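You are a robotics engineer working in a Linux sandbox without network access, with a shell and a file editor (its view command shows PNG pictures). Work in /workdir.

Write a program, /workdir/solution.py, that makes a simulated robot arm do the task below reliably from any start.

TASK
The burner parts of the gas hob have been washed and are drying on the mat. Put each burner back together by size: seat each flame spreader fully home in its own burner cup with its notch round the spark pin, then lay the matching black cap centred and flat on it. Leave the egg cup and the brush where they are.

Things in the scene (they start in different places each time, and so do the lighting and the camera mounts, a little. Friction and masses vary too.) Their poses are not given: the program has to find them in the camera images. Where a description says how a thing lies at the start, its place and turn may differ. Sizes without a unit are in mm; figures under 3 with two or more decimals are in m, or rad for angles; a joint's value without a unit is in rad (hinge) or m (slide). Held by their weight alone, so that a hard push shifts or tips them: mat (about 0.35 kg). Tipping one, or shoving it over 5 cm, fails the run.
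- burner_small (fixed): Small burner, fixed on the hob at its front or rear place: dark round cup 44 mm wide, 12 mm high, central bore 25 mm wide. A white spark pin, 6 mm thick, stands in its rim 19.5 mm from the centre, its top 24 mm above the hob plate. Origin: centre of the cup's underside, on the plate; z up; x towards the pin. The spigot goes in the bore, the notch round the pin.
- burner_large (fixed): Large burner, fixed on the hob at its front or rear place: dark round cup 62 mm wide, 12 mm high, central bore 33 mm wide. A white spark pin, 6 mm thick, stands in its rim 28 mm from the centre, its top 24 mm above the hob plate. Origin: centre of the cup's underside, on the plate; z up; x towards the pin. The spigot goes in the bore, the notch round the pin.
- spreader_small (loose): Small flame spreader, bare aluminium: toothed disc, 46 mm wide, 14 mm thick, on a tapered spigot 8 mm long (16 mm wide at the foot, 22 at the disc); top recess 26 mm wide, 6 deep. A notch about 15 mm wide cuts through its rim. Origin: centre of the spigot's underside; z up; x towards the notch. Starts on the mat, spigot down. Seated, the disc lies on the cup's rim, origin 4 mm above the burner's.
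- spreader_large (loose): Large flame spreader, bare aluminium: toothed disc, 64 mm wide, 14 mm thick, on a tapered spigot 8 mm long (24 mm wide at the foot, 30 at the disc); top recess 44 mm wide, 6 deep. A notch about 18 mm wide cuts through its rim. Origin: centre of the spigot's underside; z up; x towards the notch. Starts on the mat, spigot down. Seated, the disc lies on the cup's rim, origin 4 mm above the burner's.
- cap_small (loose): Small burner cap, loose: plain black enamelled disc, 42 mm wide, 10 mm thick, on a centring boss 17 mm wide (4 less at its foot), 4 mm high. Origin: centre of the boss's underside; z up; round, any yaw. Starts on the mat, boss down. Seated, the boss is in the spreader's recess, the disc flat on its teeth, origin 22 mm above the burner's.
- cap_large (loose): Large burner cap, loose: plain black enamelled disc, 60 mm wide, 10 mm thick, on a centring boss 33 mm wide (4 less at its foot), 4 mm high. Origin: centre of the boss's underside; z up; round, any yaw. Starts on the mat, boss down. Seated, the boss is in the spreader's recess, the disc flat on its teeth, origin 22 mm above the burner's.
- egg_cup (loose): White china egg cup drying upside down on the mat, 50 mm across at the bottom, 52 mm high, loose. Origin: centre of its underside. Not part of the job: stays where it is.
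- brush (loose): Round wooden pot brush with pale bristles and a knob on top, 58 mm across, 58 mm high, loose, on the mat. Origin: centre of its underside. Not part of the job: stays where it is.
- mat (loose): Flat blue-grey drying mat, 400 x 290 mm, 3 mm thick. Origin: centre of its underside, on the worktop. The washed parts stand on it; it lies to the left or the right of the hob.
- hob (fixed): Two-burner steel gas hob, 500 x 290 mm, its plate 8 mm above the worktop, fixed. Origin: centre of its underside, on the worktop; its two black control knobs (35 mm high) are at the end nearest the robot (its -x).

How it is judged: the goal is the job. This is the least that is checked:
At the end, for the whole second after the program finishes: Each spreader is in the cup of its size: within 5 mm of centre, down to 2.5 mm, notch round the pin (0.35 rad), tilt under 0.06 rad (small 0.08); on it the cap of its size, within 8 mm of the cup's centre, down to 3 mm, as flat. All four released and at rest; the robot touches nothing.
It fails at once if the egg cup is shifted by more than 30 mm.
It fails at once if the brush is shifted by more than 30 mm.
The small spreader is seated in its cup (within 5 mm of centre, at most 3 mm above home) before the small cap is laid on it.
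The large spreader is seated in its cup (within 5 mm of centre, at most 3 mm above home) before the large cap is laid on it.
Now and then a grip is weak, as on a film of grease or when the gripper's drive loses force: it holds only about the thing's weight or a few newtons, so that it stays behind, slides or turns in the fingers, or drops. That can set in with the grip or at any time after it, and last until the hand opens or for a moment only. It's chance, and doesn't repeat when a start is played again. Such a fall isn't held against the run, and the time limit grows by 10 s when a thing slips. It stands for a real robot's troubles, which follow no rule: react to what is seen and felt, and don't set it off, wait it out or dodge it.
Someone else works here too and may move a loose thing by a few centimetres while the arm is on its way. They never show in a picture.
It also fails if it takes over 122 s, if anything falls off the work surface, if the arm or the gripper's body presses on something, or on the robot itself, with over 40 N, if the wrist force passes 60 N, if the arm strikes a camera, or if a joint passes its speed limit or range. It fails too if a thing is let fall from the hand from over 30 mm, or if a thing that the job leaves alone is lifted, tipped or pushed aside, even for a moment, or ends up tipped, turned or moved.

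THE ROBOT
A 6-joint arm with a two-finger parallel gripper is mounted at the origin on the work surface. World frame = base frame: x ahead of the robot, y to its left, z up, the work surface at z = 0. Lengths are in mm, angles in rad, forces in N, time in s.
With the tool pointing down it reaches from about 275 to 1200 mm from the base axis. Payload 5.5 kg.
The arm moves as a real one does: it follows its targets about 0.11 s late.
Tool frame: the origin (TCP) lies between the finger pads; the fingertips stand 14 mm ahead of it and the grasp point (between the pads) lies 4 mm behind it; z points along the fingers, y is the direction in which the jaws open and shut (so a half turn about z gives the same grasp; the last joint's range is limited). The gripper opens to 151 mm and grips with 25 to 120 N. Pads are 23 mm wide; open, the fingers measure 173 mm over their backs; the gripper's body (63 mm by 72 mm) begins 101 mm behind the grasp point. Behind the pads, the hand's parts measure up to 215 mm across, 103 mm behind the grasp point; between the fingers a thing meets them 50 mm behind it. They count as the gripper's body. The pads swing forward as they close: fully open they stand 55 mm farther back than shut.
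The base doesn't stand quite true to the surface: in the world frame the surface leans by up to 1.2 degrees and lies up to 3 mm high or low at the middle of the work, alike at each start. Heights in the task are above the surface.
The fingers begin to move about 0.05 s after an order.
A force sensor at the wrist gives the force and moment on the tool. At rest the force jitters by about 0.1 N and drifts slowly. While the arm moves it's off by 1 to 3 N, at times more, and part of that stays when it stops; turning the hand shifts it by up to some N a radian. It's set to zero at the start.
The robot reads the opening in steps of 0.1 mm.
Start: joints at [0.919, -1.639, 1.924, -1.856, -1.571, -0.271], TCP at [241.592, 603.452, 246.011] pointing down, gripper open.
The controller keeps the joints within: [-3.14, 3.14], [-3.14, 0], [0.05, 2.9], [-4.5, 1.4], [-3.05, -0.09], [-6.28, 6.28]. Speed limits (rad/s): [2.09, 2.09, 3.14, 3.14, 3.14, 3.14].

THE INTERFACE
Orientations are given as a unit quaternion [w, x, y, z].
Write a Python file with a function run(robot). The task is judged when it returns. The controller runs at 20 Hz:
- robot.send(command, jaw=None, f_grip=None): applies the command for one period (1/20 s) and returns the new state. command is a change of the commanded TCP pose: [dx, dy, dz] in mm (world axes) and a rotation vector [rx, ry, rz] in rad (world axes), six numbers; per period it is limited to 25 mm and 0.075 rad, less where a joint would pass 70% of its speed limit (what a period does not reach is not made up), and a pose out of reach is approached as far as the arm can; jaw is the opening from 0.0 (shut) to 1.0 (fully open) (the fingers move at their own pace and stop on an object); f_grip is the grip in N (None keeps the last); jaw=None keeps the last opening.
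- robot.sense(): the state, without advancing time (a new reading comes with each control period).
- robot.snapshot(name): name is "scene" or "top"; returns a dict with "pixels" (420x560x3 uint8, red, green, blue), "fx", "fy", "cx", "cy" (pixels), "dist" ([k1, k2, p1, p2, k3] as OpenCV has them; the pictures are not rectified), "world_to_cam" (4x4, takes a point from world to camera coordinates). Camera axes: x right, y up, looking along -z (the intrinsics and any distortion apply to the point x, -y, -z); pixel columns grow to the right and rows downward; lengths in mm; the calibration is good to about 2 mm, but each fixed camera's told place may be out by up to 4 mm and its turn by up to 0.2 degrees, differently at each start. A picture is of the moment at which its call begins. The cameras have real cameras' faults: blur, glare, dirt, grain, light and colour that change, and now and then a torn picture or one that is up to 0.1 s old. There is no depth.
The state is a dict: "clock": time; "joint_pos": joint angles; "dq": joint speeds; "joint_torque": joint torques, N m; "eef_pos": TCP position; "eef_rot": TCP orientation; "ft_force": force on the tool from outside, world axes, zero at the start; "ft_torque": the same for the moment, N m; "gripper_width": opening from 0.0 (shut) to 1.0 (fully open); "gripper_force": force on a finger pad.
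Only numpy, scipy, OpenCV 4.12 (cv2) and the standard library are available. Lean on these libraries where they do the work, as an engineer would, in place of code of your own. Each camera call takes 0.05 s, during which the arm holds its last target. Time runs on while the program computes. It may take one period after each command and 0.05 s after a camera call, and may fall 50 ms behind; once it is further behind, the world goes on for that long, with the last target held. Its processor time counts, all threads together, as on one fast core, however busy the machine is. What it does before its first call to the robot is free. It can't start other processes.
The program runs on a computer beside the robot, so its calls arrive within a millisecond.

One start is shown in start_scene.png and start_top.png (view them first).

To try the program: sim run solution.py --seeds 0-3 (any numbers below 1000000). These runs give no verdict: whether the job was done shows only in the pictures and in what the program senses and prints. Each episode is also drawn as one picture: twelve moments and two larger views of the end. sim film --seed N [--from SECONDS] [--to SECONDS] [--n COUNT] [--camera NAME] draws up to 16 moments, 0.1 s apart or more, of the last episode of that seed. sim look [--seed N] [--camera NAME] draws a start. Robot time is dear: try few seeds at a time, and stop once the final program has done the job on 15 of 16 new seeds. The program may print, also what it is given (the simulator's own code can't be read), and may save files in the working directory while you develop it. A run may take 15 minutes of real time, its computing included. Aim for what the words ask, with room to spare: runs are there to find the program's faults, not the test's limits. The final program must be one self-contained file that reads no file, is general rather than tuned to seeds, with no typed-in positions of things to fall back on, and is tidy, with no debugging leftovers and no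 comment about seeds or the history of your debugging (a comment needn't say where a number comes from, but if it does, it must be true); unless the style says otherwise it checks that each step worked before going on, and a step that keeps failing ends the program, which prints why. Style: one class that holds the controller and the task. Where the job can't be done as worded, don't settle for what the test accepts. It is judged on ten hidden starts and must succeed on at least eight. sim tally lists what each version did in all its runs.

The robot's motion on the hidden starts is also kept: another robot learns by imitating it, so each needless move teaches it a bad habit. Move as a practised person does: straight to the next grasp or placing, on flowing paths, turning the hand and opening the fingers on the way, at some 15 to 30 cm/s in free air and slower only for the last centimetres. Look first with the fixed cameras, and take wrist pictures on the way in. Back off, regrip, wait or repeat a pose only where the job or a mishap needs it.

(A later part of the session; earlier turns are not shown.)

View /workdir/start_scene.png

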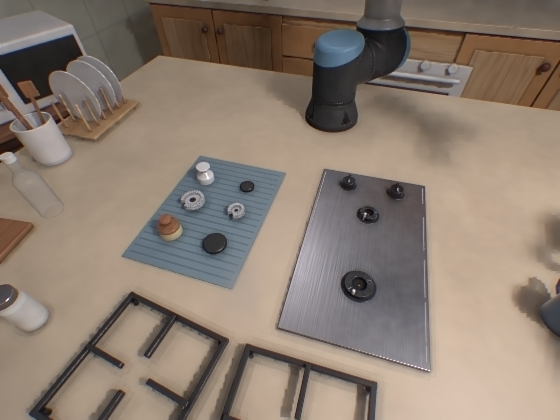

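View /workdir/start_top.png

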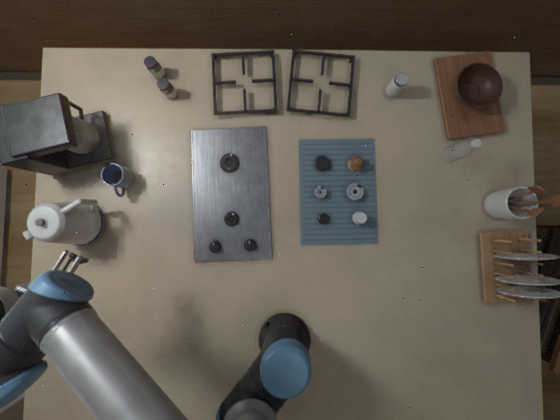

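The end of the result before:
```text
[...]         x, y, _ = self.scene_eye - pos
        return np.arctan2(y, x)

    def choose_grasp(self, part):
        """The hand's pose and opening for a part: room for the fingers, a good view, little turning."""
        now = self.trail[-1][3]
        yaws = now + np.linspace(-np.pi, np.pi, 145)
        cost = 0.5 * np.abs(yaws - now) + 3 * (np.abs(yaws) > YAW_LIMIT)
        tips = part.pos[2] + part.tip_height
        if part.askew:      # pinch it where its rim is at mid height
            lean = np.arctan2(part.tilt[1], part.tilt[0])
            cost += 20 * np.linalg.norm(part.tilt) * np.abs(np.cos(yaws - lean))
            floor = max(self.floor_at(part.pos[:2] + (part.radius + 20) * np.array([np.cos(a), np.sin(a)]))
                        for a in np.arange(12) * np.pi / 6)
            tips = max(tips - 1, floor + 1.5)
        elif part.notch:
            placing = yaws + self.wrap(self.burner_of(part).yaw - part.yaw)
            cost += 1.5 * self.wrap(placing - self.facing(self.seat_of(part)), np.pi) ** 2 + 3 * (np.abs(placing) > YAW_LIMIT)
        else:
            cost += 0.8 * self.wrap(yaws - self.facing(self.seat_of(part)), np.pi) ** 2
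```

```bash
cd /workdir && wc solution.py && sed -n 1,420p solution.py
```

```bash
cd /workdir && sed -n '421,$p' solution.py
```

```text
  908  5676 48799 solution.py
"""Put the two burners of a gas hob back together: flame spreaders first, then caps.

Lengths are in mm.  All poses are in the worktop's frame (z = 0 on the worktop).  Things are
located by fitting rendered models to the pictures, and their places are kept as the scene
camera sees them.  Each part is sighted by that same camera once more just above its burner,
so the camera's mounting error drops out of the placing.
"""
from collections import deque
from types import SimpleNamespace

import cv2
import numpy as np
from scipy.optimize import least_squares
from scipy.spatial import ConvexHull
from scipy.spatial.transform import Rotation
from scipy.special import expit

PERIOD = 0.05

# How the worktop lies in the robot's base frame, measured by touching it with the fingertips.
WORKTOP_LEAN = Rotation.from_rotvec([0.01526, -0.00461, 0.0])
WORKTOP_ORIGIN = np.array([0.0, 0.0, -1.82])
WORK_CENTRE, WORK_HALF = np.array([525.0, 0.0]), np.array([375.0, 550.0])

MAT_SIZE, MAT_TOP = (400.0, 290.0), 3.0
HOB_SIZE, HOB_TOP = (500.0, 290.0), 8.0

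STROKE, TIP_AHEAD, FINGER_LINK = 151.0, 14.0, 80.0
PAD_WIDTH, PAD_THICK = 23.0, 11.0
KNUCKLE_WIDTH, KNUCKLE_THICK, KNUCKLE_HEIGHT = 44.0, 33.0, 35.0   # the joint above each pad
GRIP = 25.0
JAW_PLAY = 12.0                 # gap between each pad and the part on the way down

FREE_SPEED, NEAR_SPEED, TURN_SPEED = 270.0, 125.0, 1.35
BASE_SPEED, WRIST_SPEED = 1.2, 1.85     # below the joint speeds at which the controller cuts a command short
WRIST_OFFSET = 174.0            # the hand is this far to the left of the arm's plane
CLEAR_HEIGHT = 90.0             # TCP height at which the fingers pass over everything
ASIDE_X = 330.0                 # drawn in this far, the arm leaves the top camera's view free
YAW_LIMIT = 4.5                 # keeps the last joint well within its range
SMOOTHING = np.hanning(10)[1:-1] / np.hanning(10).sum()
GOOD_MATCH = 0.52               # edge score above which a thing counts as found
ATTEMPTS = 6
INTERRUPTED = 'another part needs seeing to first'


class BurnerTask:
    def __init__(self, robot):
        cv2.setNumThreads(1)
        self.robot = robot
        self.things = {}
        for size in ('large', 'small'):
            for kind in ('burner', 'spreader', 'cap'):
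                self.things[f'{kind}_{size}'] = self.model(kind, size)
        for name in ('egg_cup', 'brush'):
            self.things[name] = self.model(name)
        for side in ('left', 'right'):
            self.things[f'knob_{side}'] = self.model('knob', side)
        self.parts = [self.things[f'{kind}_{size}'] for kind in ('spreader', 'cap') for size in ('large', 'small')]
        self.mat = self.hob = self.scene_eye = None
        self.top_bias = np.zeros((3, 2))        # top camera's places minus the scene camera's
        self.offset = np.zeros((3, 2))          # the arm's places minus the scene camera's
        self.offset_cov = np.diag(np.repeat([2.8, 1.0, 1.0], 2) ** 2)

        self.state = robot.sense()
        self.hand = self.sent = self.taken = self.read_pose(0.0)
        self.sent_turn = Rotation.from_quat(self.state['eef_rot'], scalar_first=True)
        self.recent = deque([self.hand] * 3, maxlen=3)
        self.forces = deque([self.state['ft_force']] * 4, maxlen=4)
        self.free_force = self.state['ft_force']    # follows the force sensor's drift
        self.trail = deque([self.hand] * len(SMOOTHING), maxlen=len(SMOOTHING))
        self.route = deque()
        self.waited = 0                             # periods since the route ended
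        self.opening = self.gripped = STROKE

    # ------------------------------------------------------------------ models of the things

    @staticmethod
    def model(kind, size=''):
        """A thing as a stack of flat rings, the uppermost first.

        A ring is (height, outer radius, inner radius, x of its centre, face); `shades` gives each
        face's rough brightness and blueness against its usual background.
        """
        large, solid = size == 'large', -9.0
        thing = SimpleNamespace(name=f'{kind} {size}'.strip(), kind=kind, size=size, notch=None, backdrops=[(0, 0)],
                                pos=None, yaw=0.0, tilt=np.zeros(2), askew=False,
                                placed=False, checked=False, missing=False, attempts=0, dither=0.0, loose=kind not in ('burner', 'knob'))
        if kind == 'spreader':
            rim, recess, hole = (32, 22, 7.5) if large else (23, 13, 4.5)
            rings = [(22, rim, recess, 0, 0)] + [(z, rim, recess, 0, 1) for z in (20, 18, 16)]
            rings += [(16, hole, solid, 0, 2), (16, recess + 1, solid, 0, 3)]
            rings += [(z, rim, solid, 0, 4) for z in (16, 13.3, 10.7, 8)]
            shades = [(.5, -.3), (.15, -.3), (-2.5, -.3), (.45, -.3), (.1, -.3)]
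            thing.notch = (0.38 if large else 0.45, recess + 0.5)       # half angle, inner radius
            thing.tip_height, thing.seat, thing.hover, thing.slack = 9.7, 4.0, 18.0, 5.0
            thing.sighting_error = 0.45
            thing.backdrops = [(0.7, -0.45), (0.3, -0.3), (0, 0)]       # worktop, hob, mat
        elif kind == 'cap':
            rim = 29 if large else 20       # as seen and as gripped: 2 mm less across than its nominal size
            rings = [(z, rim - inset, solid, 0, face)
                     for z, inset, face in ((14, 3, 0), (13.1, 0.9, 1), (11, 0, 2), (7, 0, 2), (4, 1, 2))]
            shades = [(-.7, -.3), (-.7, -.3), (-.9, -.3)]
            thing.tip_height, thing.seat, thing.hover, thing.slack = 5.3, 22.0, 13.0, 2.8
            thing.sighting_error = 0.9
        elif kind == 'burner':
            rim, bore, pin = (31, 16.5, 28) if large else (22, 12.5, 19.5)
            rings = [(z, 2.7, solid, pin, 0) for z in range(24, 11, -2)]
            rings += [(12, rim, bore, 0, 1), (12, bore + 1, solid, 0, 2)]
            rings += [(z, r, solid, 0, 3) for z, r in ((9, rim), (6, rim), (2.5, rim + 6), (0, rim + 6))]
            shades = [(-.9, 0), (-.9, 0), (-1.4, 0), (-1.1, 0)]
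        else:
            profile, shades = {
                'knob': ([(35, 5, 0), (22, 17, 0), (15, 17, 0), (8, 18, 0), (4, 23, 0), (0, 23, 0)],
                         [(-1, 0)]),
                'egg_cup': ([(52, 19.5, 0), (48, 18, 1), (42, 11, 1), (34, 14, 1), (26, 19, 1),
                             (18, 23.5, 1), (12, 24, 1), (6, 24.5, 1), (0, 25, 1)],
                            [(.7, -.3), (.5, -.3)]),
                'brush': ([(58, 11, 0), (52, 14, 0), (45, 11, 0), (36, 22, 0), (30, 27, 0), (24, 27, 0),
                           (18, 26, 1), (12, 27, 1), (6, 28, 1), (0, 29, 1)],
                          [(-.1, -1), (.2, -.7)]),
            }[kind]
            rings = [(z, r, solid, 0, face) for z, r, face in profile]
        thing.rings = np.array(rings, np.float32)
        thing.faces = (thing.rings[:, 4:] == np.arange(len(shades))).astype(np.float32)
        thing.shades = np.array(shades, np.float32)
        thing.height, thing.radius = float(thing.rings[0, 0]), float(thing.rings[:, 1].max())
        thing.middle = float(np.average(thing.rings[:, 0], weights=thing.rings[:, 1] ** 2))
        return thing

    @staticmethod
    def render(thing, pos, turn, eye, rays, blur, notched=True):
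        """The share that each of the thing's faces has in each ray from the eye."""
        eye = ((eye - pos) @ turn).astype(np.float32)
        rays = rays @ turn.astype(np.float32)
        z, outer, inner, centre, _ = thing.rings.T[:, :, None]
        along = (z - eye[2]) / rays[:, 2]
        x, y = eye[0] + along * rays[:, 0] - centre, eye[1] + along * rays[:, 1]
        r = np.sqrt(x * x + y * y)
        inside = np.minimum(outer - r, r - inner)
        if thing.notch and notched:
            angle, root = thing.notch
            flank = np.abs(y) * float(np.cos(angle)) - x * float(np.sin(angle))
            inside = np.minimum(inside, np.maximum(flank, root - r))
        covered = np.maximum.accumulate(expit(inside / np.float32(blur)), axis=0)
        return np.diff(covered, axis=0, prepend=np.float32(0)).T @ thing.faces

    @staticmethod
    def axes(yaw):
        """Rows: the level x and y axes of something turned by yaw."""
        return np.array([[np.cos(yaw), np.sin(yaw)], [-np.sin(yaw), np.cos(yaw)]])

    @staticmethod
    def wrap(angle, period=2 * np.pi):
        return (angle + period / 2) % period - period / 2

    @staticmethod
    def terms(pos):
        """Terms of a correction that varies linearly over the worktop."""
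        return np.array([1.0, *(pos[:2] - WORK_CENTRE) / 300.0])

    def for_arm(self, pos):
        """The arm's x and y of a place seen by the scene camera."""
        return pos[:2] + self.terms(pos) @ self.offset

    def for_camera(self, view, pos):
        """Where this view's camera sees a place seen by the scene camera."""
        return pos + np.append(self.terms(pos) @ self.top_bias, 0.0) * (view.name == 'top')

    def inset(self, slab, xy):
        """How far inside the outline of the mat or the hob a point lies."""
        return np.min(slab.half - np.abs((xy - slab.centre) @ self.axes(slab.yaw).T), axis=-1)

    def floor_at(self, xy):
        return next((slab.top for slab in (self.hob, self.mat) if self.inset(slab, xy) > 0), 0.0)

    def burner_of(self, part):
        return self.things[f'burner_{part.size}']

    def seat_of(self, part):
        return self.burner_of(part).pos + [0, 0, part.seat]

    def others(self, part):
        return [t for t in self.things.values() if t is not part and t.pos is not None]

    # ------------------------------------------------------------------ vision

    def look(self, name='scene', frames=1):
        """An undistorted picture as brightness and blueness, with the hand masked out."""
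        shots = [self.robot.snapshot(name) for _ in range(frames)]
        shot = shots[0]
        pixels = shot['pixels']
        if frames == 3:     # the median rejects a torn picture
            a, b, c = (s['pixels'] for s in shots)
            pixels = np.maximum(np.minimum(a, b), np.minimum(np.maximum(a, b), c))
        lens = np.array([[shot['fx'], 0, shot['cx']], [0, shot['fy'], shot['cy']], [0, 0, 1]])
        if name == 'top':
            median = cv2.medianBlur(pixels, 3)
            red, green, blue = cv2.split(pixels.astype(np.int16) - median)
            hot = np.abs(red - green) + np.abs(blue - green) > 45
            pixels = np.where(hot[..., None], median, pixels)
        image = cv2.transform(cv2.sqrt(pixels + np.float32(8)), np.array([[1 / 3] * 3, [-1.5, 0, 1.5]]))
        if np.any(shot['dist']):
            image = cv2.undistort(image, lens, np.asarray(shot['dist'], float))
        else:
            image = cv2.GaussianBlur(image, None, 0.55)
        pose = np.diag([1.0, -1.0, -1.0]) @ shot['world_to_cam'][:3]
        matrix = lens @ np.c_[pose[:, :3] @ WORKTOP_LEAN.as_matrix(), pose @ np.append(WORKTOP_ORIGIN, 1)]
        back = np.linalg.inv(matrix[:, :3])
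        view = SimpleNamespace(name=name, image=image, matrix=matrix, back=back, focal=shot['fx'],
                               eye=-back @ matrix[:, 3], clear=np.ones(image.shape[:2], np.uint8))
        self.mask_hand(view)
        return view

    @staticmethod
    def project(view, points):
        q = points @ view.matrix[:, :3].T + view.matrix[:, 3]
        return q[..., :2] / q[..., 2:]

    def mask_hand(self, view):
        """Clear view.clear wherever the hand is, or was when a late picture was taken."""
        gap, tip = self.width / 2, -self.tip_drop(self.width)
        pieces = [      # one half of the hand; each piece spans sections (half width in x, y from, y to, z)
            [(12, gap, gap + PAD_THICK, tip), (12, gap, gap + PAD_THICK + 3, tip + 36)],
            [(14, gap + 3, gap + KNUCKLE_THICK, tip + 38), (14, gap + 3, gap + KNUCKLE_THICK, tip + 62), (14, 4, 40, 104)],
            [(22, gap + 12, gap + KNUCKLE_THICK, tip + 48), (22, gap + 12, gap + KNUCKLE_THICK, tip + 66), (22, 15, 42, 122)],
            [(22, 0, 42, 105), (32, 0, 47, 135), (32, 0, 47, 215)],
            [(52, 0, 52, 215), (55, 0, 55, 400)]]
        for sections in pieces:
            for side in (-1, 1):
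                corners = np.array([(sign * x, side * y, z) for x, y0, y1, z in sections
                                    for sign in (-1, 1) for y in (y0, y1)])
                points = [np.c_[corners[:, :2] @ self.axes(hand[3]) + hand[:2] - self.terms(hand) @ self.offset,
                                corners[:, 2] + hand[2]] for hand in self.recent]
                outline = cv2.convexHull(np.round(self.project(view, np.vstack(points))).astype(np.int32))
                cv2.fillConvexPoly(view.clear, outline, 0)

    @staticmethod
    def overhead(view, image, corner, shape, z, cell):
        """The image resampled on a level grid at height z, indexed [x, y]."""
        grid = np.array([[0, cell, corner[0]], [cell, 0, corner[1]], [0, 0, z], [0, 0, 1]])
        return cv2.warpPerspective(image, view.matrix @ grid, (int(shape[1]), int(shape[0])),
                                   flags=cv2.INTER_LINEAR | cv2.WARP_INVERSE_MAP, borderMode=cv2.BORDER_REPLICATE)

    def find_slabs(self, views):
        """The mat and the hob: the worktop is yellow, the hob grey and the mat blue."""
        cell, corner = 4.0, WORK_CENTRE - WORK_HALF
        plans = [self.overhead(v, v.image, corner, 2 * WORK_HALF / cell, 5.0, cell) for v in views]
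        blue = cv2.medianBlur(np.mean([p[..., 1] / p[..., 0] for p in plans], axis=0), 5)
        worktop, mat = np.percentile(blue, [25, 94])
        blue = (blue - worktop) / (mat - worktop)
        slabs = []
        for size, top, low, high in ((MAT_SIZE, MAT_TOP, 0.76, 2.0), (HOB_SIZE, HOB_TOP, 0.28, 0.76)):
            mask = cv2.morphologyEx(cv2.inRange(blue, low, high), cv2.MORPH_OPEN, np.ones((5, 5)))
            _, labels, stats, _ = cv2.connectedComponentsWithStats(mask)
            if len(stats) < 2:
                raise RuntimeError('the mat and the hob are not both in view')
            cells = np.argwhere(labels == 1 + np.argmax(stats[1:, cv2.CC_STAT_AREA]))
            centre, sides, degrees = cv2.minAreaRect((cells * cell + corner).astype(np.float32))
            yaw = np.radians(degrees) + np.pi / 2 * (sides[1] > sides[0])
            slabs.append(SimpleNamespace(centre=np.array(centre), yaw=self.wrap(yaw, np.pi),
                                         half=np.array(size) / 2, top=top))
        self.mat, self.hob = slabs

    def match(self, thing, view, centre, half):
        """How well the picture's edges match the thing's (0 to 1), on a grid of places round centre."""
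        cell, z = 2.0, centre[2] + thing.middle
        centre = self.for_camera(view, centre)
        rim = int((thing.radius + 0.5 * thing.height + 4) / cell)
        span = (np.broadcast_to(half, 2) / cell).astype(int)

        def edges(image):
            return np.dstack([cv2.Sobel(image, cv2.CV_32F, dx, 1 - dx, scale=1 / 8) for dx in (0, 1)])

        grid = np.indices((2 * rim + 1,) * 2).reshape(2, -1).T * cell - rim * cell + centre[:2]
        rays = (np.c_[grid, np.full(len(grid), z)] - view.eye).astype(np.float32)
        shares = self.render(thing, centre, np.eye(3), view.eye, rays, 1.1, notched=False)
        window = (centre[:2] - (span + rim) * cell, 2 * (span + rim) + 1, z, cell)
        clear = self.overhead(view, view.clear, *window).astype(np.float32)
        found = edges(self.overhead(view, view.image, *window))
        found *= (clear / np.sqrt(np.sum(found ** 2, axis=2) + 0.15 ** 2))[..., None]
        scores = []
        for backdrop in thing.backdrops:
            wanted = edges((shares @ (thing.shades - np.float32(backdrop))).reshape(2 * rim + 1, -1, 2))
            weight = np.linalg.norm(wanted, axis=2)
            wanted, weight = wanted / weight.sum(), weight / weight.sum()
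            in_view = cv2.matchTemplate(clear, weight, cv2.TM_CCORR)
            scores.append(cv2.matchTemplate(found, wanted, cv2.TM_CCORR) / np.maximum(in_view, 0.5))
        return np.max(scores, axis=0), in_view, (np.moveaxis(np.indices(in_view.shape), 0, -1) - span) * cell

    def search(self, thing, views, centre, half, slab=None):
        """The best place for the thing round centre, its score, and how much of it is in view."""
        matches = [self.match(thing, view, centre, half) for view in views]
        score, in_view, shifts = matches[0]
        if len(views) > 1:      # the cameras need not agree exactly
            slack = np.ones((9, 9) if slab else (3, 3))
            score = (score + cv2.dilate(matches[1][0], slack)) / 2
        places = centre[:2] + shifts
        for other in self.others(thing):
            if other.pos[2] + other.middle > centre[2] + 2:     # no room here at this height
                apart = np.hypot(*np.moveaxis(places - other.pos[:2], -1, 0))
                score[apart < 0.6 * (other.radius + thing.radius)] = -1
        if slab:
            score[self.inset(slab, places) < 0] = -1
        best = np.unravel_index(np.argmax(score), score.shape)
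        peak = np.maximum(score - 0.9 * score[best], 1e-12) * (np.abs(places - places[best]).max(axis=2) < 5)
        place = np.append(np.tensordot(peak, places) / peak.sum(), centre[2])
        return place, score[best], in_view[best]

    def comparison(self, thing, view, pos):
        """A function giving the mismatch between the picture round pos and the thing in a given pose.

        The faces' and the background's colours are solved for, and only steps between neighbouring
        pixels are compared, so that lighting and shadows matter little.
        """
        shift = self.for_camera(view, pos) - pos
        middle = pos + shift + [0, 0, thing.middle]
        centre = self.project(view, middle)
        pixel = view.matrix[2] @ np.append(middle, 1) / view.focal
        n = int(1.3 * (thing.radius + 0.5 * thing.height + 12) / pixel)
        uv = np.moveaxis(np.indices((2 * n + 1,) * 2), 0, -1) - n + np.round(centre).astype(int)
        uv = np.clip(uv, 0, np.array(view.clear.shape[::-1]) - 1)
        rays = (np.dstack([uv, np.ones(uv.shape[:2])]) @ view.back.T).astype(np.float32)
        cover = self.render(thing, pos + shift, np.eye(3), view.eye, rays.reshape(-1, 3), 2.0, False)
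        used = cover.sum(axis=1).reshape(uv.shape[:2]) > expit(-(6 + pixel) / 2)
        used &= view.clear[uv[..., 1], uv[..., 0]] > 0
        index = np.cumsum(used).reshape(used.shape) - 1
        across, down = used[1:] & used[:-1], used[:, 1:] & used[:, :-1]
        first = np.r_[index[1:][across], index[:, 1:][down]]
        second = np.r_[index[:-1][across], index[:, :-1][down]]
        uv, rays = uv[used], rays[used]
        colours = view.image[uv[:, 1], uv[:, 0]]
        steps = colours[first] - colours[second]
        steps = steps / np.sqrt(np.sum(steps ** 2) + 1e-6)
        slope = (uv - centre) * pixel / thing.radius
        bearing = np.arctan2(slope[:, 1], slope[:, 0])[:, None] * np.arange(4)
        waves = np.c_[np.cos(bearing), np.sin(bearing[:, 1:])]

        def mismatch(pose):
            turn = (Rotation.from_rotvec([*pose[4:], 0]) * Rotation.from_rotvec([0, 0, pose[3]])).as_matrix()
            origin = pose[:3] + shift + thing.middle * ([0, 0, 1] - turn[:, 2])
            shares = self.render(thing, origin, turn, view.eye, rays, 0.4 * pixel)
            basis = np.c_[shares, shares[:, 1:2] * slope, shares[:, -1:] * slope,
                          (1 - shares.sum(axis=1, keepdims=True)) * waves]
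            basis = basis[first] - basis[second]
            normal = basis.T @ basis + 1e-3 * np.eye(basis.shape[1])
            return (steps - basis @ np.linalg.solve(normal, basis.T @ steps)).ravel()

        return mismatch

    def fit(self, thing, views, pos, yaw, any_turn=False, lifted=False, tilts=()):
        """Refine a place and turn; also the height if `lifted`, and the tilt about the given level axes."""
        comparisons = [self.comparison(thing, view, pos) for view in views]
        turning = thing.kind in ('spreader', 'burner')

        def mismatch(pose):
            return np.concatenate([compare(pose) for compare in comparisons])

        unit = np.eye(6)
        pose = np.r_[pos, yaw, 0.0, 0.0]
        if turning and any_turn:
            turns = self.wrap(np.linspace(0, 2 * np.pi, 28 if thing.notch else 54, endpoint=False))
            costs = [np.sum(mismatch(pose + unit[3] * turn) ** 2) for turn in turns]
            costs[0] -= 0.012       # in doubt, keep the turn expected
            pose[3] += turns[np.argmin(costs)]
        free = [unit[0], unit[1]] + [unit[2]] * lifted + [unit[3] / thing.radius] * turning
        free = np.array(free + [np.r_[np.zeros(4), axis] / thing.radius for axis in tilts])

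        def slopes(x):
            here = mismatch(pose + x @ free)
            return np.transpose([(mismatch(pose + x @ free + 0.2 * way) - here) / 0.2 for way in free])

        result = least_squares(lambda x: mismatch(pose + x @ free), np.zeros(len(free)), slopes,
                               x_scale=2.0, ftol=2e-3, max_nfev=7)
        pose = pose + result.x @ free
        return SimpleNamespace(pos=pose[:3], yaw=pose[3], tilt=pose[4:], quality=1 - 2 * result.cost / len(views))

    def survey(self):
        """Find everything with both cameras, and learn how far the two disagree."""
        views = [self.look('scene', 3), self.look('top', 3)]
        self.scene_eye = views[0].eye
        self.find_slabs(views)
        terms, differences = [], []
        for name in ('burner_large', 'burner_small', 'knob_left', 'knob_right', 'brush', 'egg_cup',
                     'spreader_large', 'cap_large', 'cap_small', 'spreader_small'):
            thing = self.things[name]
            slab = self.mat if thing.loose else self.hob
            along, half = {'burner': (0, (160, 30)), 'knob': (-200, (40, 110))}.get(
                thing.kind, (0, slab.half @ np.abs(self.axes(slab.yaw))))
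            centre = np.append(slab.centre + along * self.axes(slab.yaw)[0], slab.top)
            thing.pos, score, _ = self.search(thing, views, centre, half, slab)
            if score < 0.25:
                raise RuntimeError(f'cannot find the {thing.name}')
            thing.pos, from_top = (self.search(thing, [view], thing.pos, 14)[0] for view in views)
            if thing.kind in ('burner', 'spreader', 'cap'):
                terms.append(self.terms(thing.pos))
                differences.append((from_top - thing.pos)[:2])
        terms = np.array(terms)
        self.top_bias = np.linalg.solve(terms.T @ terms + np.diag([0, 0.5, 0.5]), terms.T @ differences)
        self.offset = self.top_bias / 2
        for slab in (self.mat, self.hob):       # these were found in the mean of the two pictures
            slab.centre = slab.centre - self.terms(slab.centre) @ self.top_bias / 2
        for thing in self.things.values():
            if thing.kind in ('burner', 'spreader', 'cap'):
                both = self.fit(thing, views, thing.pos, 0.0, any_turn=True)
                thing.pos, thing.yaw = self.fit(thing, views[:1], both.pos, both.yaw).pos, both.yaw

    def track(self, view):
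        """Follow the loose things that someone has moved; True if there are any."""
        moved = False
        for thing in self.things.values():
            if not thing.loose or thing.placed or thing.askew or thing.pos is None:
                continue
            pos, score, in_view = self.search(thing, [view], thing.pos, 70)
            _, old_score, old_in_view = self.search(thing, [view], thing.pos, 4)
            elsewhere = (np.linalg.norm(pos - thing.pos) > 6 and in_view > 0.5
                         and score > max(GOOD_MATCH, old_score + 0.15))
            thing.missing = not elsewhere and old_in_view > 0.6 and old_score < 0.7 * GOOD_MATCH
            if elsewhere:
                print(f'{self.clock:.1f} s: the {thing.name} has been moved by {pos-thing.pos} {score:.2f} hand {self.hand[:3]-pos}')
                thing.pos, moved = self.on_floor(view, pos), True
```

```text
                if thing.kind in ('spreader', 'cap'):
                    found = self.fit(thing, [view], thing.pos, thing.yaw, any_turn=True)
                    thing.pos, thing.yaw = found.pos, found.yaw
        return moved

    def on_floor(self, view, pos):
        """Slide a place along the camera's line of sight until it rests on mat, hob or worktop."""
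        for floor in (HOB_TOP, MAT_TOP, 0.0):
            place = pos + (pos - view.eye) * (floor - pos[2]) / (pos[2] - view.eye[2])
            if self.floor_at(place[:2]) >= floor:
                return place

    def lies_flat(self, part, pos):
        """Whether a part at this place touches nothing that could prop it up."""
        return (abs(self.inset(self.mat, pos[:2])) > 0.45 * part.radius
                and not -part.radius - 4 < self.inset(self.hob, pos[:2]) < 0.45 * part.radius + 4
                and all(np.linalg.norm((other.pos - pos)[:2]) > other.radius + part.radius + 2
                        for other in self.others(part)))

    def at_home(self, part, found):
        """Whether a fitted pose is that of the part in its seat."""
        off = found.pos - self.seat_of(part)
        turned = abs(self.wrap(found.yaw - self.burner_of(part).yaw)) if part.notch else 0.0
        print(f'   home? {part.name} {off} {turned:.2f} tilt {found.tilt} q {found.quality:.2f}')
        return (np.linalg.norm(off[:2]) < 3.3 and off[2] < 2.5 and turned < 0.3
                and np.linalg.norm(found.tilt) < 0.12 and found.quality > 0.25)

    def astray(self, view):
        """The first newly placed part that the picture does not show in its seat."""
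        for part in self.parts:
            if part.placed and not part.checked:
                _, score, in_view = self.search(part, [view], part.pos, 4)
                if in_view > 0.7:
                    found = self.fit(part, [view], part.pos, self.burner_of(part).yaw)
                    print(f'   score {score:.2f}', end='')
                    if score < 0.7 * GOOD_MATCH or not self.at_home(part, found):
                        return part
                    part.checked = True
        return None

    # ------------------------------------------------------------------ motion

    @property
    def clock(self):
        return self.state['clock']

    @property
    def width(self):
        return self.state['gripper_width'] * STROKE

    @staticmethod
    def tip_drop(width):
        """How far the fingertips stand below the TCP: they swing back as the hand opens."""
        return TIP_AHEAD - FINGER_LINK + np.sqrt(FINGER_LINK ** 2 - (width / 2 + 0.5) ** 2)

    @property
    def tips(self):
        return self.hand[2] - self.tip_drop(self.width)

    def read_pose(self, near_yaw):
        """The hand's x, y, z and yaw."""
        x_axis = (WORKTOP_LEAN.inv() * Rotation.from_quat(self.state['eef_rot'], scalar_first=True)).apply([1, 0, 0])
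        yaw = near_yaw + self.wrap(np.arctan2(x_axis[1], x_axis[0]) - near_yaw)
        return np.append(WORKTOP_LEAN.inv().apply(self.state['eef_pos'] - WORKTOP_ORIGIN), yaw)

    def command(self, pose):
        """Send the hand towards a pose for one period, square to the worktop."""
        change = pose - self.sent
        change /= max(1.0, np.linalg.norm(change[:3]) / 22.0, abs(change[3]) / 0.072)
        self.sent = self.sent + change
        wanted = WORKTOP_LEAN * Rotation.from_euler('ZX', [self.sent[3], np.pi])
        turn = (wanted * self.sent_turn.inv()).as_rotvec()
        self.sent_turn = wanted
        self.state = self.robot.send(np.r_[WORKTOP_LEAN.apply(change[:3]), turn],
                                     jaw=self.opening / STROKE, f_grip=GRIP)
        self.hand = self.read_pose(self.hand[3])
        self.recent.append(self.hand)
        self.forces.append(self.state['ft_force'])
        self.free_force = self.free_force + 0.1 * (self.forces[-1] - self.free_force)

    def step(self):
        """One period along the route, whose corners and changes of speed are smoothed."""
        self.waited = 0 if self.route else self.waited + 1
        self.trail.append(self.route.popleft() if self.route else self.trail[-1])
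        self.command(SMOOTHING @ np.array(self.trail))

    def halt(self, pose):
        """Drop the route and stop at this pose."""
        self.route.clear()
        self.waited = 0
        self.trail.extend([pose] * len(SMOOTHING))

    def arrived(self, within):
        if self.route:
            return False
        if np.linalg.norm((self.hand - self.trail[-1]) * [1, 1, 1, 30]) < within:
            return True
        if self.waited > 40:
            raise RuntimeError('the arm does not get to its goal')
        if self.waited == 20:       # at rest short of the goal: a command was cut short, so send the rest again
            self.sent = self.hand
            self.sent_turn = Rotation.from_quat(self.state['eef_rot'], scalar_first=True)
        return False

    def bumped(self):
        before, *_, now = np.linalg.norm(np.array(self.forces) - self.free_force, axis=1)
        return now > before + 6.0

    def set_route(self, poses, speeds):
        """Time a chain of poses so that neither the hand nor the first and last joints go too fast."""
        poses = np.array([self.trail[-1], *poses])
        legs = np.diff(poses, axis=0)
        reach = np.maximum(np.hypot(poses[:, 0], poses[:, 1]), 1.2 * WRIST_OFFSET)
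        swing = np.diff(np.arctan2(poses[:, 1], poses[:, 0]) - np.arcsin(WRIST_OFFSET / reach))
        times = np.max([np.linalg.norm(legs[:, :3], axis=1) / speeds, np.abs(legs[:, 3]) / TURN_SPEED,
                        np.abs(swing) / BASE_SPEED, np.abs(swing - legs[:, 3]) / WRIST_SPEED], axis=0)
        times = np.r_[0.0, np.cumsum(times)]
        ticks = np.arange(1, times[-1] / PERIOD + 1) * PERIOD
        self.route = deque(np.transpose([np.interp(ticks, times, column) for column in poses.T]))

    def route_to(self, goal, part, entry, load=0.0):
        """An arch over the things on the way, which ends with a straight descent of at least `entry`.

        `load` is how far the part hangs below the fingertips, if it is in the hand.
        """
        start = self.trail[-1]
        opening = 2 * part.radius if load else 2 * (part.radius + JAW_PLAY)
        length = np.linalg.norm(goal[:2] - start[:2])
        share = np.linspace(0, 1, 41)
        path = start + share[:, None] * (goal - start)
        path[:, 2] = np.linspace(start[2] + (14 if load else 0), goal[2] + entry, len(share))
        path[:, 2] += min(0.12 * length, 40) * np.sqrt(share * (1 - share))
        for thing in self.others(part if load else None):
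            gap = np.linalg.norm(path[:, :2] - self.for_arm(thing.pos), axis=1) - thing.radius - opening / 2
            near = gap < (KNUCKLE_THICK + 12 if thing.height > KNUCKLE_HEIGHT else PAD_THICK + 10) + 15 * (not load)
            over = thing.pos[2] + thing.height + 13 + load + self.tip_drop(opening)
            path[near, 2] = np.maximum(path[near, 2], over)
        corners = np.sort(ConvexHull(np.r_[np.c_[share, path[:, 2]], [(0, -1e3), (1, -1e3)]]).vertices)[:-2]
        path[:, 2] = np.interp(share, share[corners], path[corners, 2])
        self.set_route([*path, goal + [0, 0, min(15.0, entry), 0], goal],
                       np.r_[NEAR_SPEED, [FREE_SPEED] * 40, 1.3 * NEAR_SPEED, 0.6 * NEAR_SPEED])

    def follow(self, within):
        while not self.arrived(within):
            self.step()

    def rise(self):
        """Lift the hand clear of everything."""
        pose = self.trail[-1].copy()
        pose[2] = max(pose[2], CLEAR_HEIGHT)
        self.set_route([pose], 0.8 * FREE_SPEED)
        self.follow(5.0)

    # ------------------------------------------------------------------ taking a part

    def finger_room(self, part, yaws, tips):
        """The gap that the open fingers leave to the part's neighbours, for each yaw of the hand."""
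        room = np.full(len(yaws), np.inf)
        if tips < HOB_TOP + 1:
            reach = part.radius + JAW_PLAY + PAD_THICK
            corners = np.array([(x, y) for x in (-PAD_WIDTH / 2, PAD_WIDTH / 2) for y in (-reach, reach)])
            room = -self.inset(self.hob, part.pos[:2] + corners @ np.moveaxis(self.axes(yaws), 2, 0)).max(axis=1)
        for other in self.others(part):
            away = other.pos[:2] - part.pos[:2]
            x = np.abs(away @ [np.cos(yaws), np.sin(yaws)])
            y = np.abs(away @ [-np.sin(yaws), np.cos(yaws)]) - part.radius
            for wide, thick, height in ((PAD_WIDTH, PAD_THICK, 0), (KNUCKLE_WIDTH, KNUCKLE_THICK, KNUCKLE_HEIGHT)):
                rings = other.rings[other.pos[2] + other.rings[:, 0] > tips + height - 1]
                if len(rings):
                    distance = np.hypot(np.maximum(x - wide / 2, 0), y - np.clip(y, 0, JAW_PLAY + thick))
                    room = np.minimum(room, distance - np.max(rings[:, 1] + rings[:, 3]))
        return room

    def facing(self, pos):
        """The hand's yaw at which, in this place, the scene camera looks between the fingers."""
        x, y, _ = self.scene_eye - pos
        return np.arctan2(y, x)

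    def choose_grasp(self, part):
        """The hand's pose and opening for a part: room for the fingers, a good view, little turning."""
        now = self.trail[-1][3]
        yaws = now + np.linspace(-np.pi, np.pi, 145)
        cost = 0.5 * np.abs(yaws - now) + 3 * (np.abs(yaws) > YAW_LIMIT)
        tips = part.pos[2] + part.tip_height
        if part.askew:      # pinch it where its rim is at mid height
            lean = np.arctan2(part.tilt[1], part.tilt[0])
            cost += 20 * np.linalg.norm(part.tilt) * np.abs(np.cos(yaws - lean))
            floor = max(self.floor_at(part.pos[:2] + (part.radius + 20) * np.array([np.cos(a), np.sin(a)]))
                        for a in np.arange(12) * np.pi / 6)
            tips = max(tips - 1, floor + 1.5)
        elif part.notch:
            placing = yaws + self.wrap(self.burner_of(part).yaw - part.yaw)
            cost += 1.5 * self.wrap(placing - self.facing(self.seat_of(part)), np.pi) ** 2 + 3 * (np.abs(placing) > YAW_LIMIT)
        else:
            cost += 0.8 * self.wrap(yaws - self.facing(self.seat_of(part)), np.pi) ** 2
        if part.notch:
            off_notch = np.abs(self.wrap(yaws - part.yaw, np.pi))
            cost += off_notch ** 2 * (not part.askew) + 30 * np.maximum(off_notch - 0.95, 0)
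        for tips in tips + np.arange(8.0):      # a higher grip may clear what the part lies against
            room = self.finger_room(part, yaws, tips)
            best = np.argmin(cost + 0.2 * np.maximum(12 - room, 0) + 1.5 * np.maximum(2 - room, 0))
            if room[best] > -5:
                play = min(JAW_PLAY, (JAW_PLAY + room[best]) / 2)
                print(f'   room {room[best]:.1f}', end='')
                pose = np.r_[self.for_arm(part.pos), tips + self.tip_drop(2 * part.radius), yaws[best]]
                return pose, 2 * (part.radius + play)
        raise RuntimeError(f'there is no room for the fingers round the {part.name}')

    def fingers_free(self):
        """Whether the fingertips are above everything near them."""
        return all(self.tips > t.pos[2] + t.height + 4 for t in self.others(None)
                   if np.linalg.norm(self.for_arm(t.pos) - self.hand[:2]) < t.radius + 30)

    def reach(self, part):
        """Bring the open hand round the part, looking on the way in for anything that has changed."""
        grasp, opening = self.choose_grasp(part)
        self.route_to(grasp, part, 50)
        far = np.linalg.norm(self.hand[:3] - grasp[:3]) > 210
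        finger_in_front = abs(self.wrap(grasp[3] - self.facing(part.pos), np.pi)) > 0.85
        looks = deque([170.0] * int(far) + [100.0 if finger_in_front else 58.0])    # distances from the grasp
        while not self.arrived(2.5):
            if self.fingers_free():
                self.opening = opening
            self.step()
            if self.bumped():
                self.flinch(12)
                return 'the hand bumped into something'
            if looks and np.linalg.norm(self.hand[:3] - grasp[:3]) < looks[0] and self.fingers_free():
                looks.popleft()
                view = self.look()
                if self.track(view):
                    chosen, opening = self.choose_grasp(part)
                    if np.linalg.norm((chosen - grasp) * [1, 1, 1, 30]) > 3:
                        if not looks:
                            self.halt(self.sent)
                            looks.append(45.0)
                        grasp = chosen
                        self.route_to(grasp, part, 50)
                if part.missing:
                    self.halt(self.sent)
                    return 'it is not where it was'
                if self.review(view):
                    return INTERRUPTED
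        return None

    def shut(self):
        """Close the fingers until they stop."""
        self.opening = 0.0
        for count in range(40):
            before = self.width
            self.step()
            if count > 1 and before - self.width < 0.15:
                break

    def grip(self, part):
        self.shut()
        self.gripped, self.taken = self.width, self.hand
        if not -(6 if part.askew else 2.5) < self.width - 2 * part.radius < (6 if part.askew else 1.5):
            self.release(part)
            return 'the grip missed'
        return 'it lay askew' if part.askew else None

    def slid(self, part):
        """Whether the fingers have closed a little further on a cap: it hangs lower, by its rounded edge."""
        return part.kind == 'cap' and self.width < self.gripped - 0.35

    def lost(self):
        return self.width < self.gripped - 2.5

    # ------------------------------------------------------------------ placing a part

    def carry(self):
        """Follow the route for as long as the part stays put in the fingers."""
        while not self.arrived(0.7):
            self.step()
            if self.lost():
                return 'it slipped'
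            if self.bumped():
                self.flinch(12)
                return 'it bumped into something'
        return None

    def place(self, part):
        """Carry the part over its burner, sight it there, and lower it into its seat."""
        burner, seat, taken = self.burner_of(part), self.seat_of(part), self.taken
        if part.notch:
            yaw = taken[3] + self.wrap(burner.yaw - part.yaw)
        else:
            turned = self.wrap(taken[3] - self.facing(self.seat_of(part)), np.pi)
            yaw = taken[3] + np.clip(turned, -0.4, 0.4) - turned
        goal = np.r_[self.for_arm(seat), taken[2] + seat[2] - part.pos[2], yaw]
        self.route_to(goal + [0, 0, part.hover, 0], part, 6, part.tip_height)
        for _ in range(3):      # a picture may be a late one, or show that the part needs turning further
            trouble = self.carry()
            if trouble:
                return trouble
            self.step()
            seen = self.sight(part, seat + [0, 0, self.hand[2] - goal[2]])
            if seen:
                turn = self.wrap(burner.yaw - seen.yaw)
                goal[3] += turn
                part.yaw = seen.yaw - (self.hand[3] - self.taken[3])
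                if abs(turn) < 0.25:
                    break
                self.set_route([goal + [0, 0, part.hover, 0]], NEAR_SPEED)
        else:
            return 'it has shifted in the fingers'
        goal[:2] = self.hand[:2] + seat[:2] - seen.pos[:2]
        goal[3] += part.dither
        slack = part.slack + 5 * self.slid(part)
        height = self.lower(goal)
        print(f'   seat {height:.2f}')
        if height > slack:
            if self.lost():
                return 'it slipped'
            if part.notch:      # it may have met the pin: next time, come down turned a little
                part.dither = -part.dither if part.dither > 0 else 0.12
            return 'it did not go home'
        if abs(height) < 1.0:
            self.offset, self.offset_cov = seen.offset, seen.offset_cov
        self.release(part)
        part.pos, part.placed, part.checked = seat, True, False
        return None

    def sight(self, part, expected):
        """The held part's pose as the scene camera sees it, or None if it is not as it was gripped.

        The part is midway between the jaws, and as far along them as when it was taken.  That tests
        the sighting, and gives a Kalman update of the offset between the camera and the arm.
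        """
        view, notch = self.look(), self.burner_of(part).yaw
        axes, along_then = self.axes(self.hand[3]), self.axes(self.taken[3])[0]
        found, _, in_view = self.search(part, [view], expected, 12)
        seen = self.fit(part, [view], found if part.notch else expected, notch, any_turn=True)
        leaning = self.fit(part, [view], seen.pos, seen.yaw, tilts=axes[1:])

        error = axes @ (self.for_arm(seen.pos) - self.hand[:2])
        error[0] -= along_then @ (self.for_arm(part.pos) - self.taken[:2])
        rows = np.array([np.kron(self.terms(seen.pos), axis) for axis in axes])
        rows[0] -= np.kron(self.terms(part.pos), along_then)
        noise = (part.sighting_error / max(in_view, 0.1) + 3 * self.slid(part)) ** 2
        weights = np.linalg.inv(rows @ self.offset_cov @ rows.T + np.diag([0.8, 0.4]) ** 2 + noise * np.eye(2))
        print(f'{self.clock:.1f} sight {part.name} d {(seen.pos-expected)[:2]} err {error} chi {error @ weights @ error:.1f} yaw {seen.yaw - notch:.2f} tilt {leaning.tilt@axes[1]:.2f} q {seen.quality:.2f} {leaning.quality:.2f} view {in_view:.2f}')
        if error @ weights @ error > 18 or seen.quality < 0.12 or np.linalg.norm(leaning.tilt) > 0.28:
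            return None
        gain = self.offset_cov @ rows.T @ weights
        seen.offset = self.offset - (gain @ error).reshape(3, 2)
        seen.offset_cov = self.offset_cov - gain @ rows @ self.offset_cov
        seen.pos[:2] -= noise * (weights @ error) @ axes
        return seen

    def lower(self, goal):
        """Lower the held part until it touches, giving way sideways; returns the height above the goal."""
        rest = np.mean(self.forces, axis=0)
        pose, goal = self.sent.copy(), goal.copy()
        for count in range(100):
            force, height = self.state['ft_force'] - rest, self.hand[2] - goal[2]
            sideways = np.linalg.norm(force[:2])
            guided = sideways > max(1.8, 0.5 * force[2]) and 0.5 < height < 8 and force[2] < 12
            if height < -1.0 or self.lost() or force[2] > 2.0 and not guided:
                break
            if guided:      # the tapered spigot meets the edge of the bore
                print('   guided', height, force)
                goal[:2] += 0.3 * force[:2] / sideways
                pose[2] = self.hand[2] - 0.1
            else:
                left = pose[2] - goal[2]
                pose[2] -= min(0.6 * (count + 1), max(1.1, 0.5 * (left - 9)), max(0.2, 0.3 * left))
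            pose[[0, 1, 3]] += 0.5 * (goal - pose)[[0, 1, 3]]
            self.command(pose)
        self.flinch(0.1)
        return height

    def flinch(self, rise):
        """Cancel the motion still under way, and stop a little above the place of contact."""
        touch = self.hand
        self.command(touch + [0, 0, max(rise, 1.5 * (touch[2] - self.sent[2])), 0])
        self.halt(touch + [0, 0, rise, 0])

    def release(self, part):
        self.opening = 2 * (part.radius + JAW_PLAY)
        self.step()

    # ------------------------------------------------------------------ mishaps

    def put_down(self, part):
        """Stand the part on the nearest free piece of the hob plate, where it settles level; True if done."""
        grid = np.mgrid[-1:1:41j, -1:1:25j].reshape(2, -1).T * (self.hob.half - part.radius - 15)
        spots = self.hob.centre + grid @ self.axes(self.hob.yaw)
        room = np.min([np.linalg.norm(spots - t.pos[:2], axis=1) - t.radius for t in self.others(part)], axis=0)
        cost = np.linalg.norm(spots - self.hand[:2], axis=1) + 10 * np.maximum(part.radius + 40 - room, 0)
        spot = np.append(spots[np.argmin(cost)], HOB_TOP)
        goal = np.r_[self.for_arm(spot), HOB_TOP + part.tip_height + self.tip_drop(self.width), self.sent[3]]
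        self.route_to(goal + [0, 0, 16, 0], part, 6, part.tip_height + 15)
        self.gripped = self.width
        if self.carry():
            return False
        return self.lower(goal - [0, 0, 3, 0]) < 15

    def recover(self, part):
        """Let go of the part, safely if it is still held, and find out where it lies."""
        self.route.clear()
        near = part.pos
        if self.opening == 0:
            for _ in range(ATTEMPTS):
                near = self.hand
                self.shut()
                if self.width < 3:
                    break
                if self.put_down(part):
                    near = self.hand
                    break
            else:
                raise RuntimeError(f'cannot put the {part.name} down')
            part.yaw += near[3] - self.taken[3]
        self.release(part)
        self.rise()
        part.pos, part.askew, part.missing = None, False, False
        view = self.look('scene', 3)
        self.track(view)
        pos, score, _ = self.search(part, [view], np.append(near[:2], self.floor_at(near[:2])), 130)
        found = self.fit(part, [view], self.on_floor(view, pos), part.yaw, any_turn=True)
        print(f'{self.clock:.1f} recover near {near} found {found.pos} {score:.2f} q {found.quality:.2f}')
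        if score > GOOD_MATCH + 0.05 and found.quality > 0.4 and self.lies_flat(part, found.pos):
            part.pos, part.yaw = found.pos, found.yaw
        else:
            self.locate(part, near)

    def review(self, view):
        """Take a closer look at a placed part that does not seem seated; True if there is one."""
        part = self.astray(view)
        if part:
            print(f'{self.clock:.1f} s: the {part.name} does not look seated')
            self.locate(part, part.pos)
        return part is not None

    def locate(self, part, near):
        """Draw the arm out of the top camera's way and find a part's full pose with both cameras."""
        self.rise()
        side = np.clip(near[1] + 170 * np.sign(near[1] or 1.0), -520, 520)
        self.set_route(np.linspace(self.trail[-1], [ASIDE_X, side, 140, self.trail[-1][3]], 20), FREE_SPEED)
        self.follow(5.0)
        part.pos, part.placed, part.askew = None, False, False
        views = [self.look('scene', 3), self.look('top', 3)]
        for centre, half in ((near[:2], 130), (WORK_CENTRE, WORK_HALF)):
            pos, score, _ = max((self.search(part, views, np.append(centre, z), half) for z in range(2, 39, 6)),
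                                key=lambda hit: hit[1])
            if score > GOOD_MATCH + 0.08:
                break
        if score < GOOD_MATCH:
            raise RuntimeError(f'cannot find the {part.name} lying face up')
        for _ in range(2):
            found = self.fit(part, views, pos, part.yaw, any_turn=True, lifted=True, tilts=np.eye(2))
            pos = found.pos
        print(f'{self.clock:.1f} locate {pos} {score:.2f} {found}')
        part.pos, part.yaw, part.tilt = found.pos, found.yaw, found.tilt
        level = np.linalg.norm(found.tilt) < 0.12 and found.pos[2] < self.floor_at(found.pos[:2]) + 2.5
        if self.at_home(part, found):
            part.pos, part.placed, part.checked = self.seat_of(part), True, True
        elif level or self.lies_flat(part, found.pos):
            part.pos = self.on_floor(views[0], found.pos)
        else:
            part.askew = True

    # ------------------------------------------------------------------ the task

    def run(self):
        try:
            self.survey()
            while part := next((part for part in self.parts if not part.placed), None):
                part.attempts += 1
                if part.attempts > ATTEMPTS:
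                    raise RuntimeError(f'the {part.name} is not seated after {ATTEMPTS} attempts')
                trouble = self.reach(part) or self.grip(part) or self.place(part)
                if trouble and trouble != INTERRUPTED:
                    print(f'{self.clock:.1f} s: {part.name}: {trouble}')
                    self.recover(part)
                if all(part.placed for part in self.parts):
                    self.rise()
                    self.review(self.look())
            print('Both burners are back together.')
        except RuntimeError as error:
            print(f'Stopped: {error}')
            self.rise()


def run(robot):
    BurnerTask(robot).run()
```

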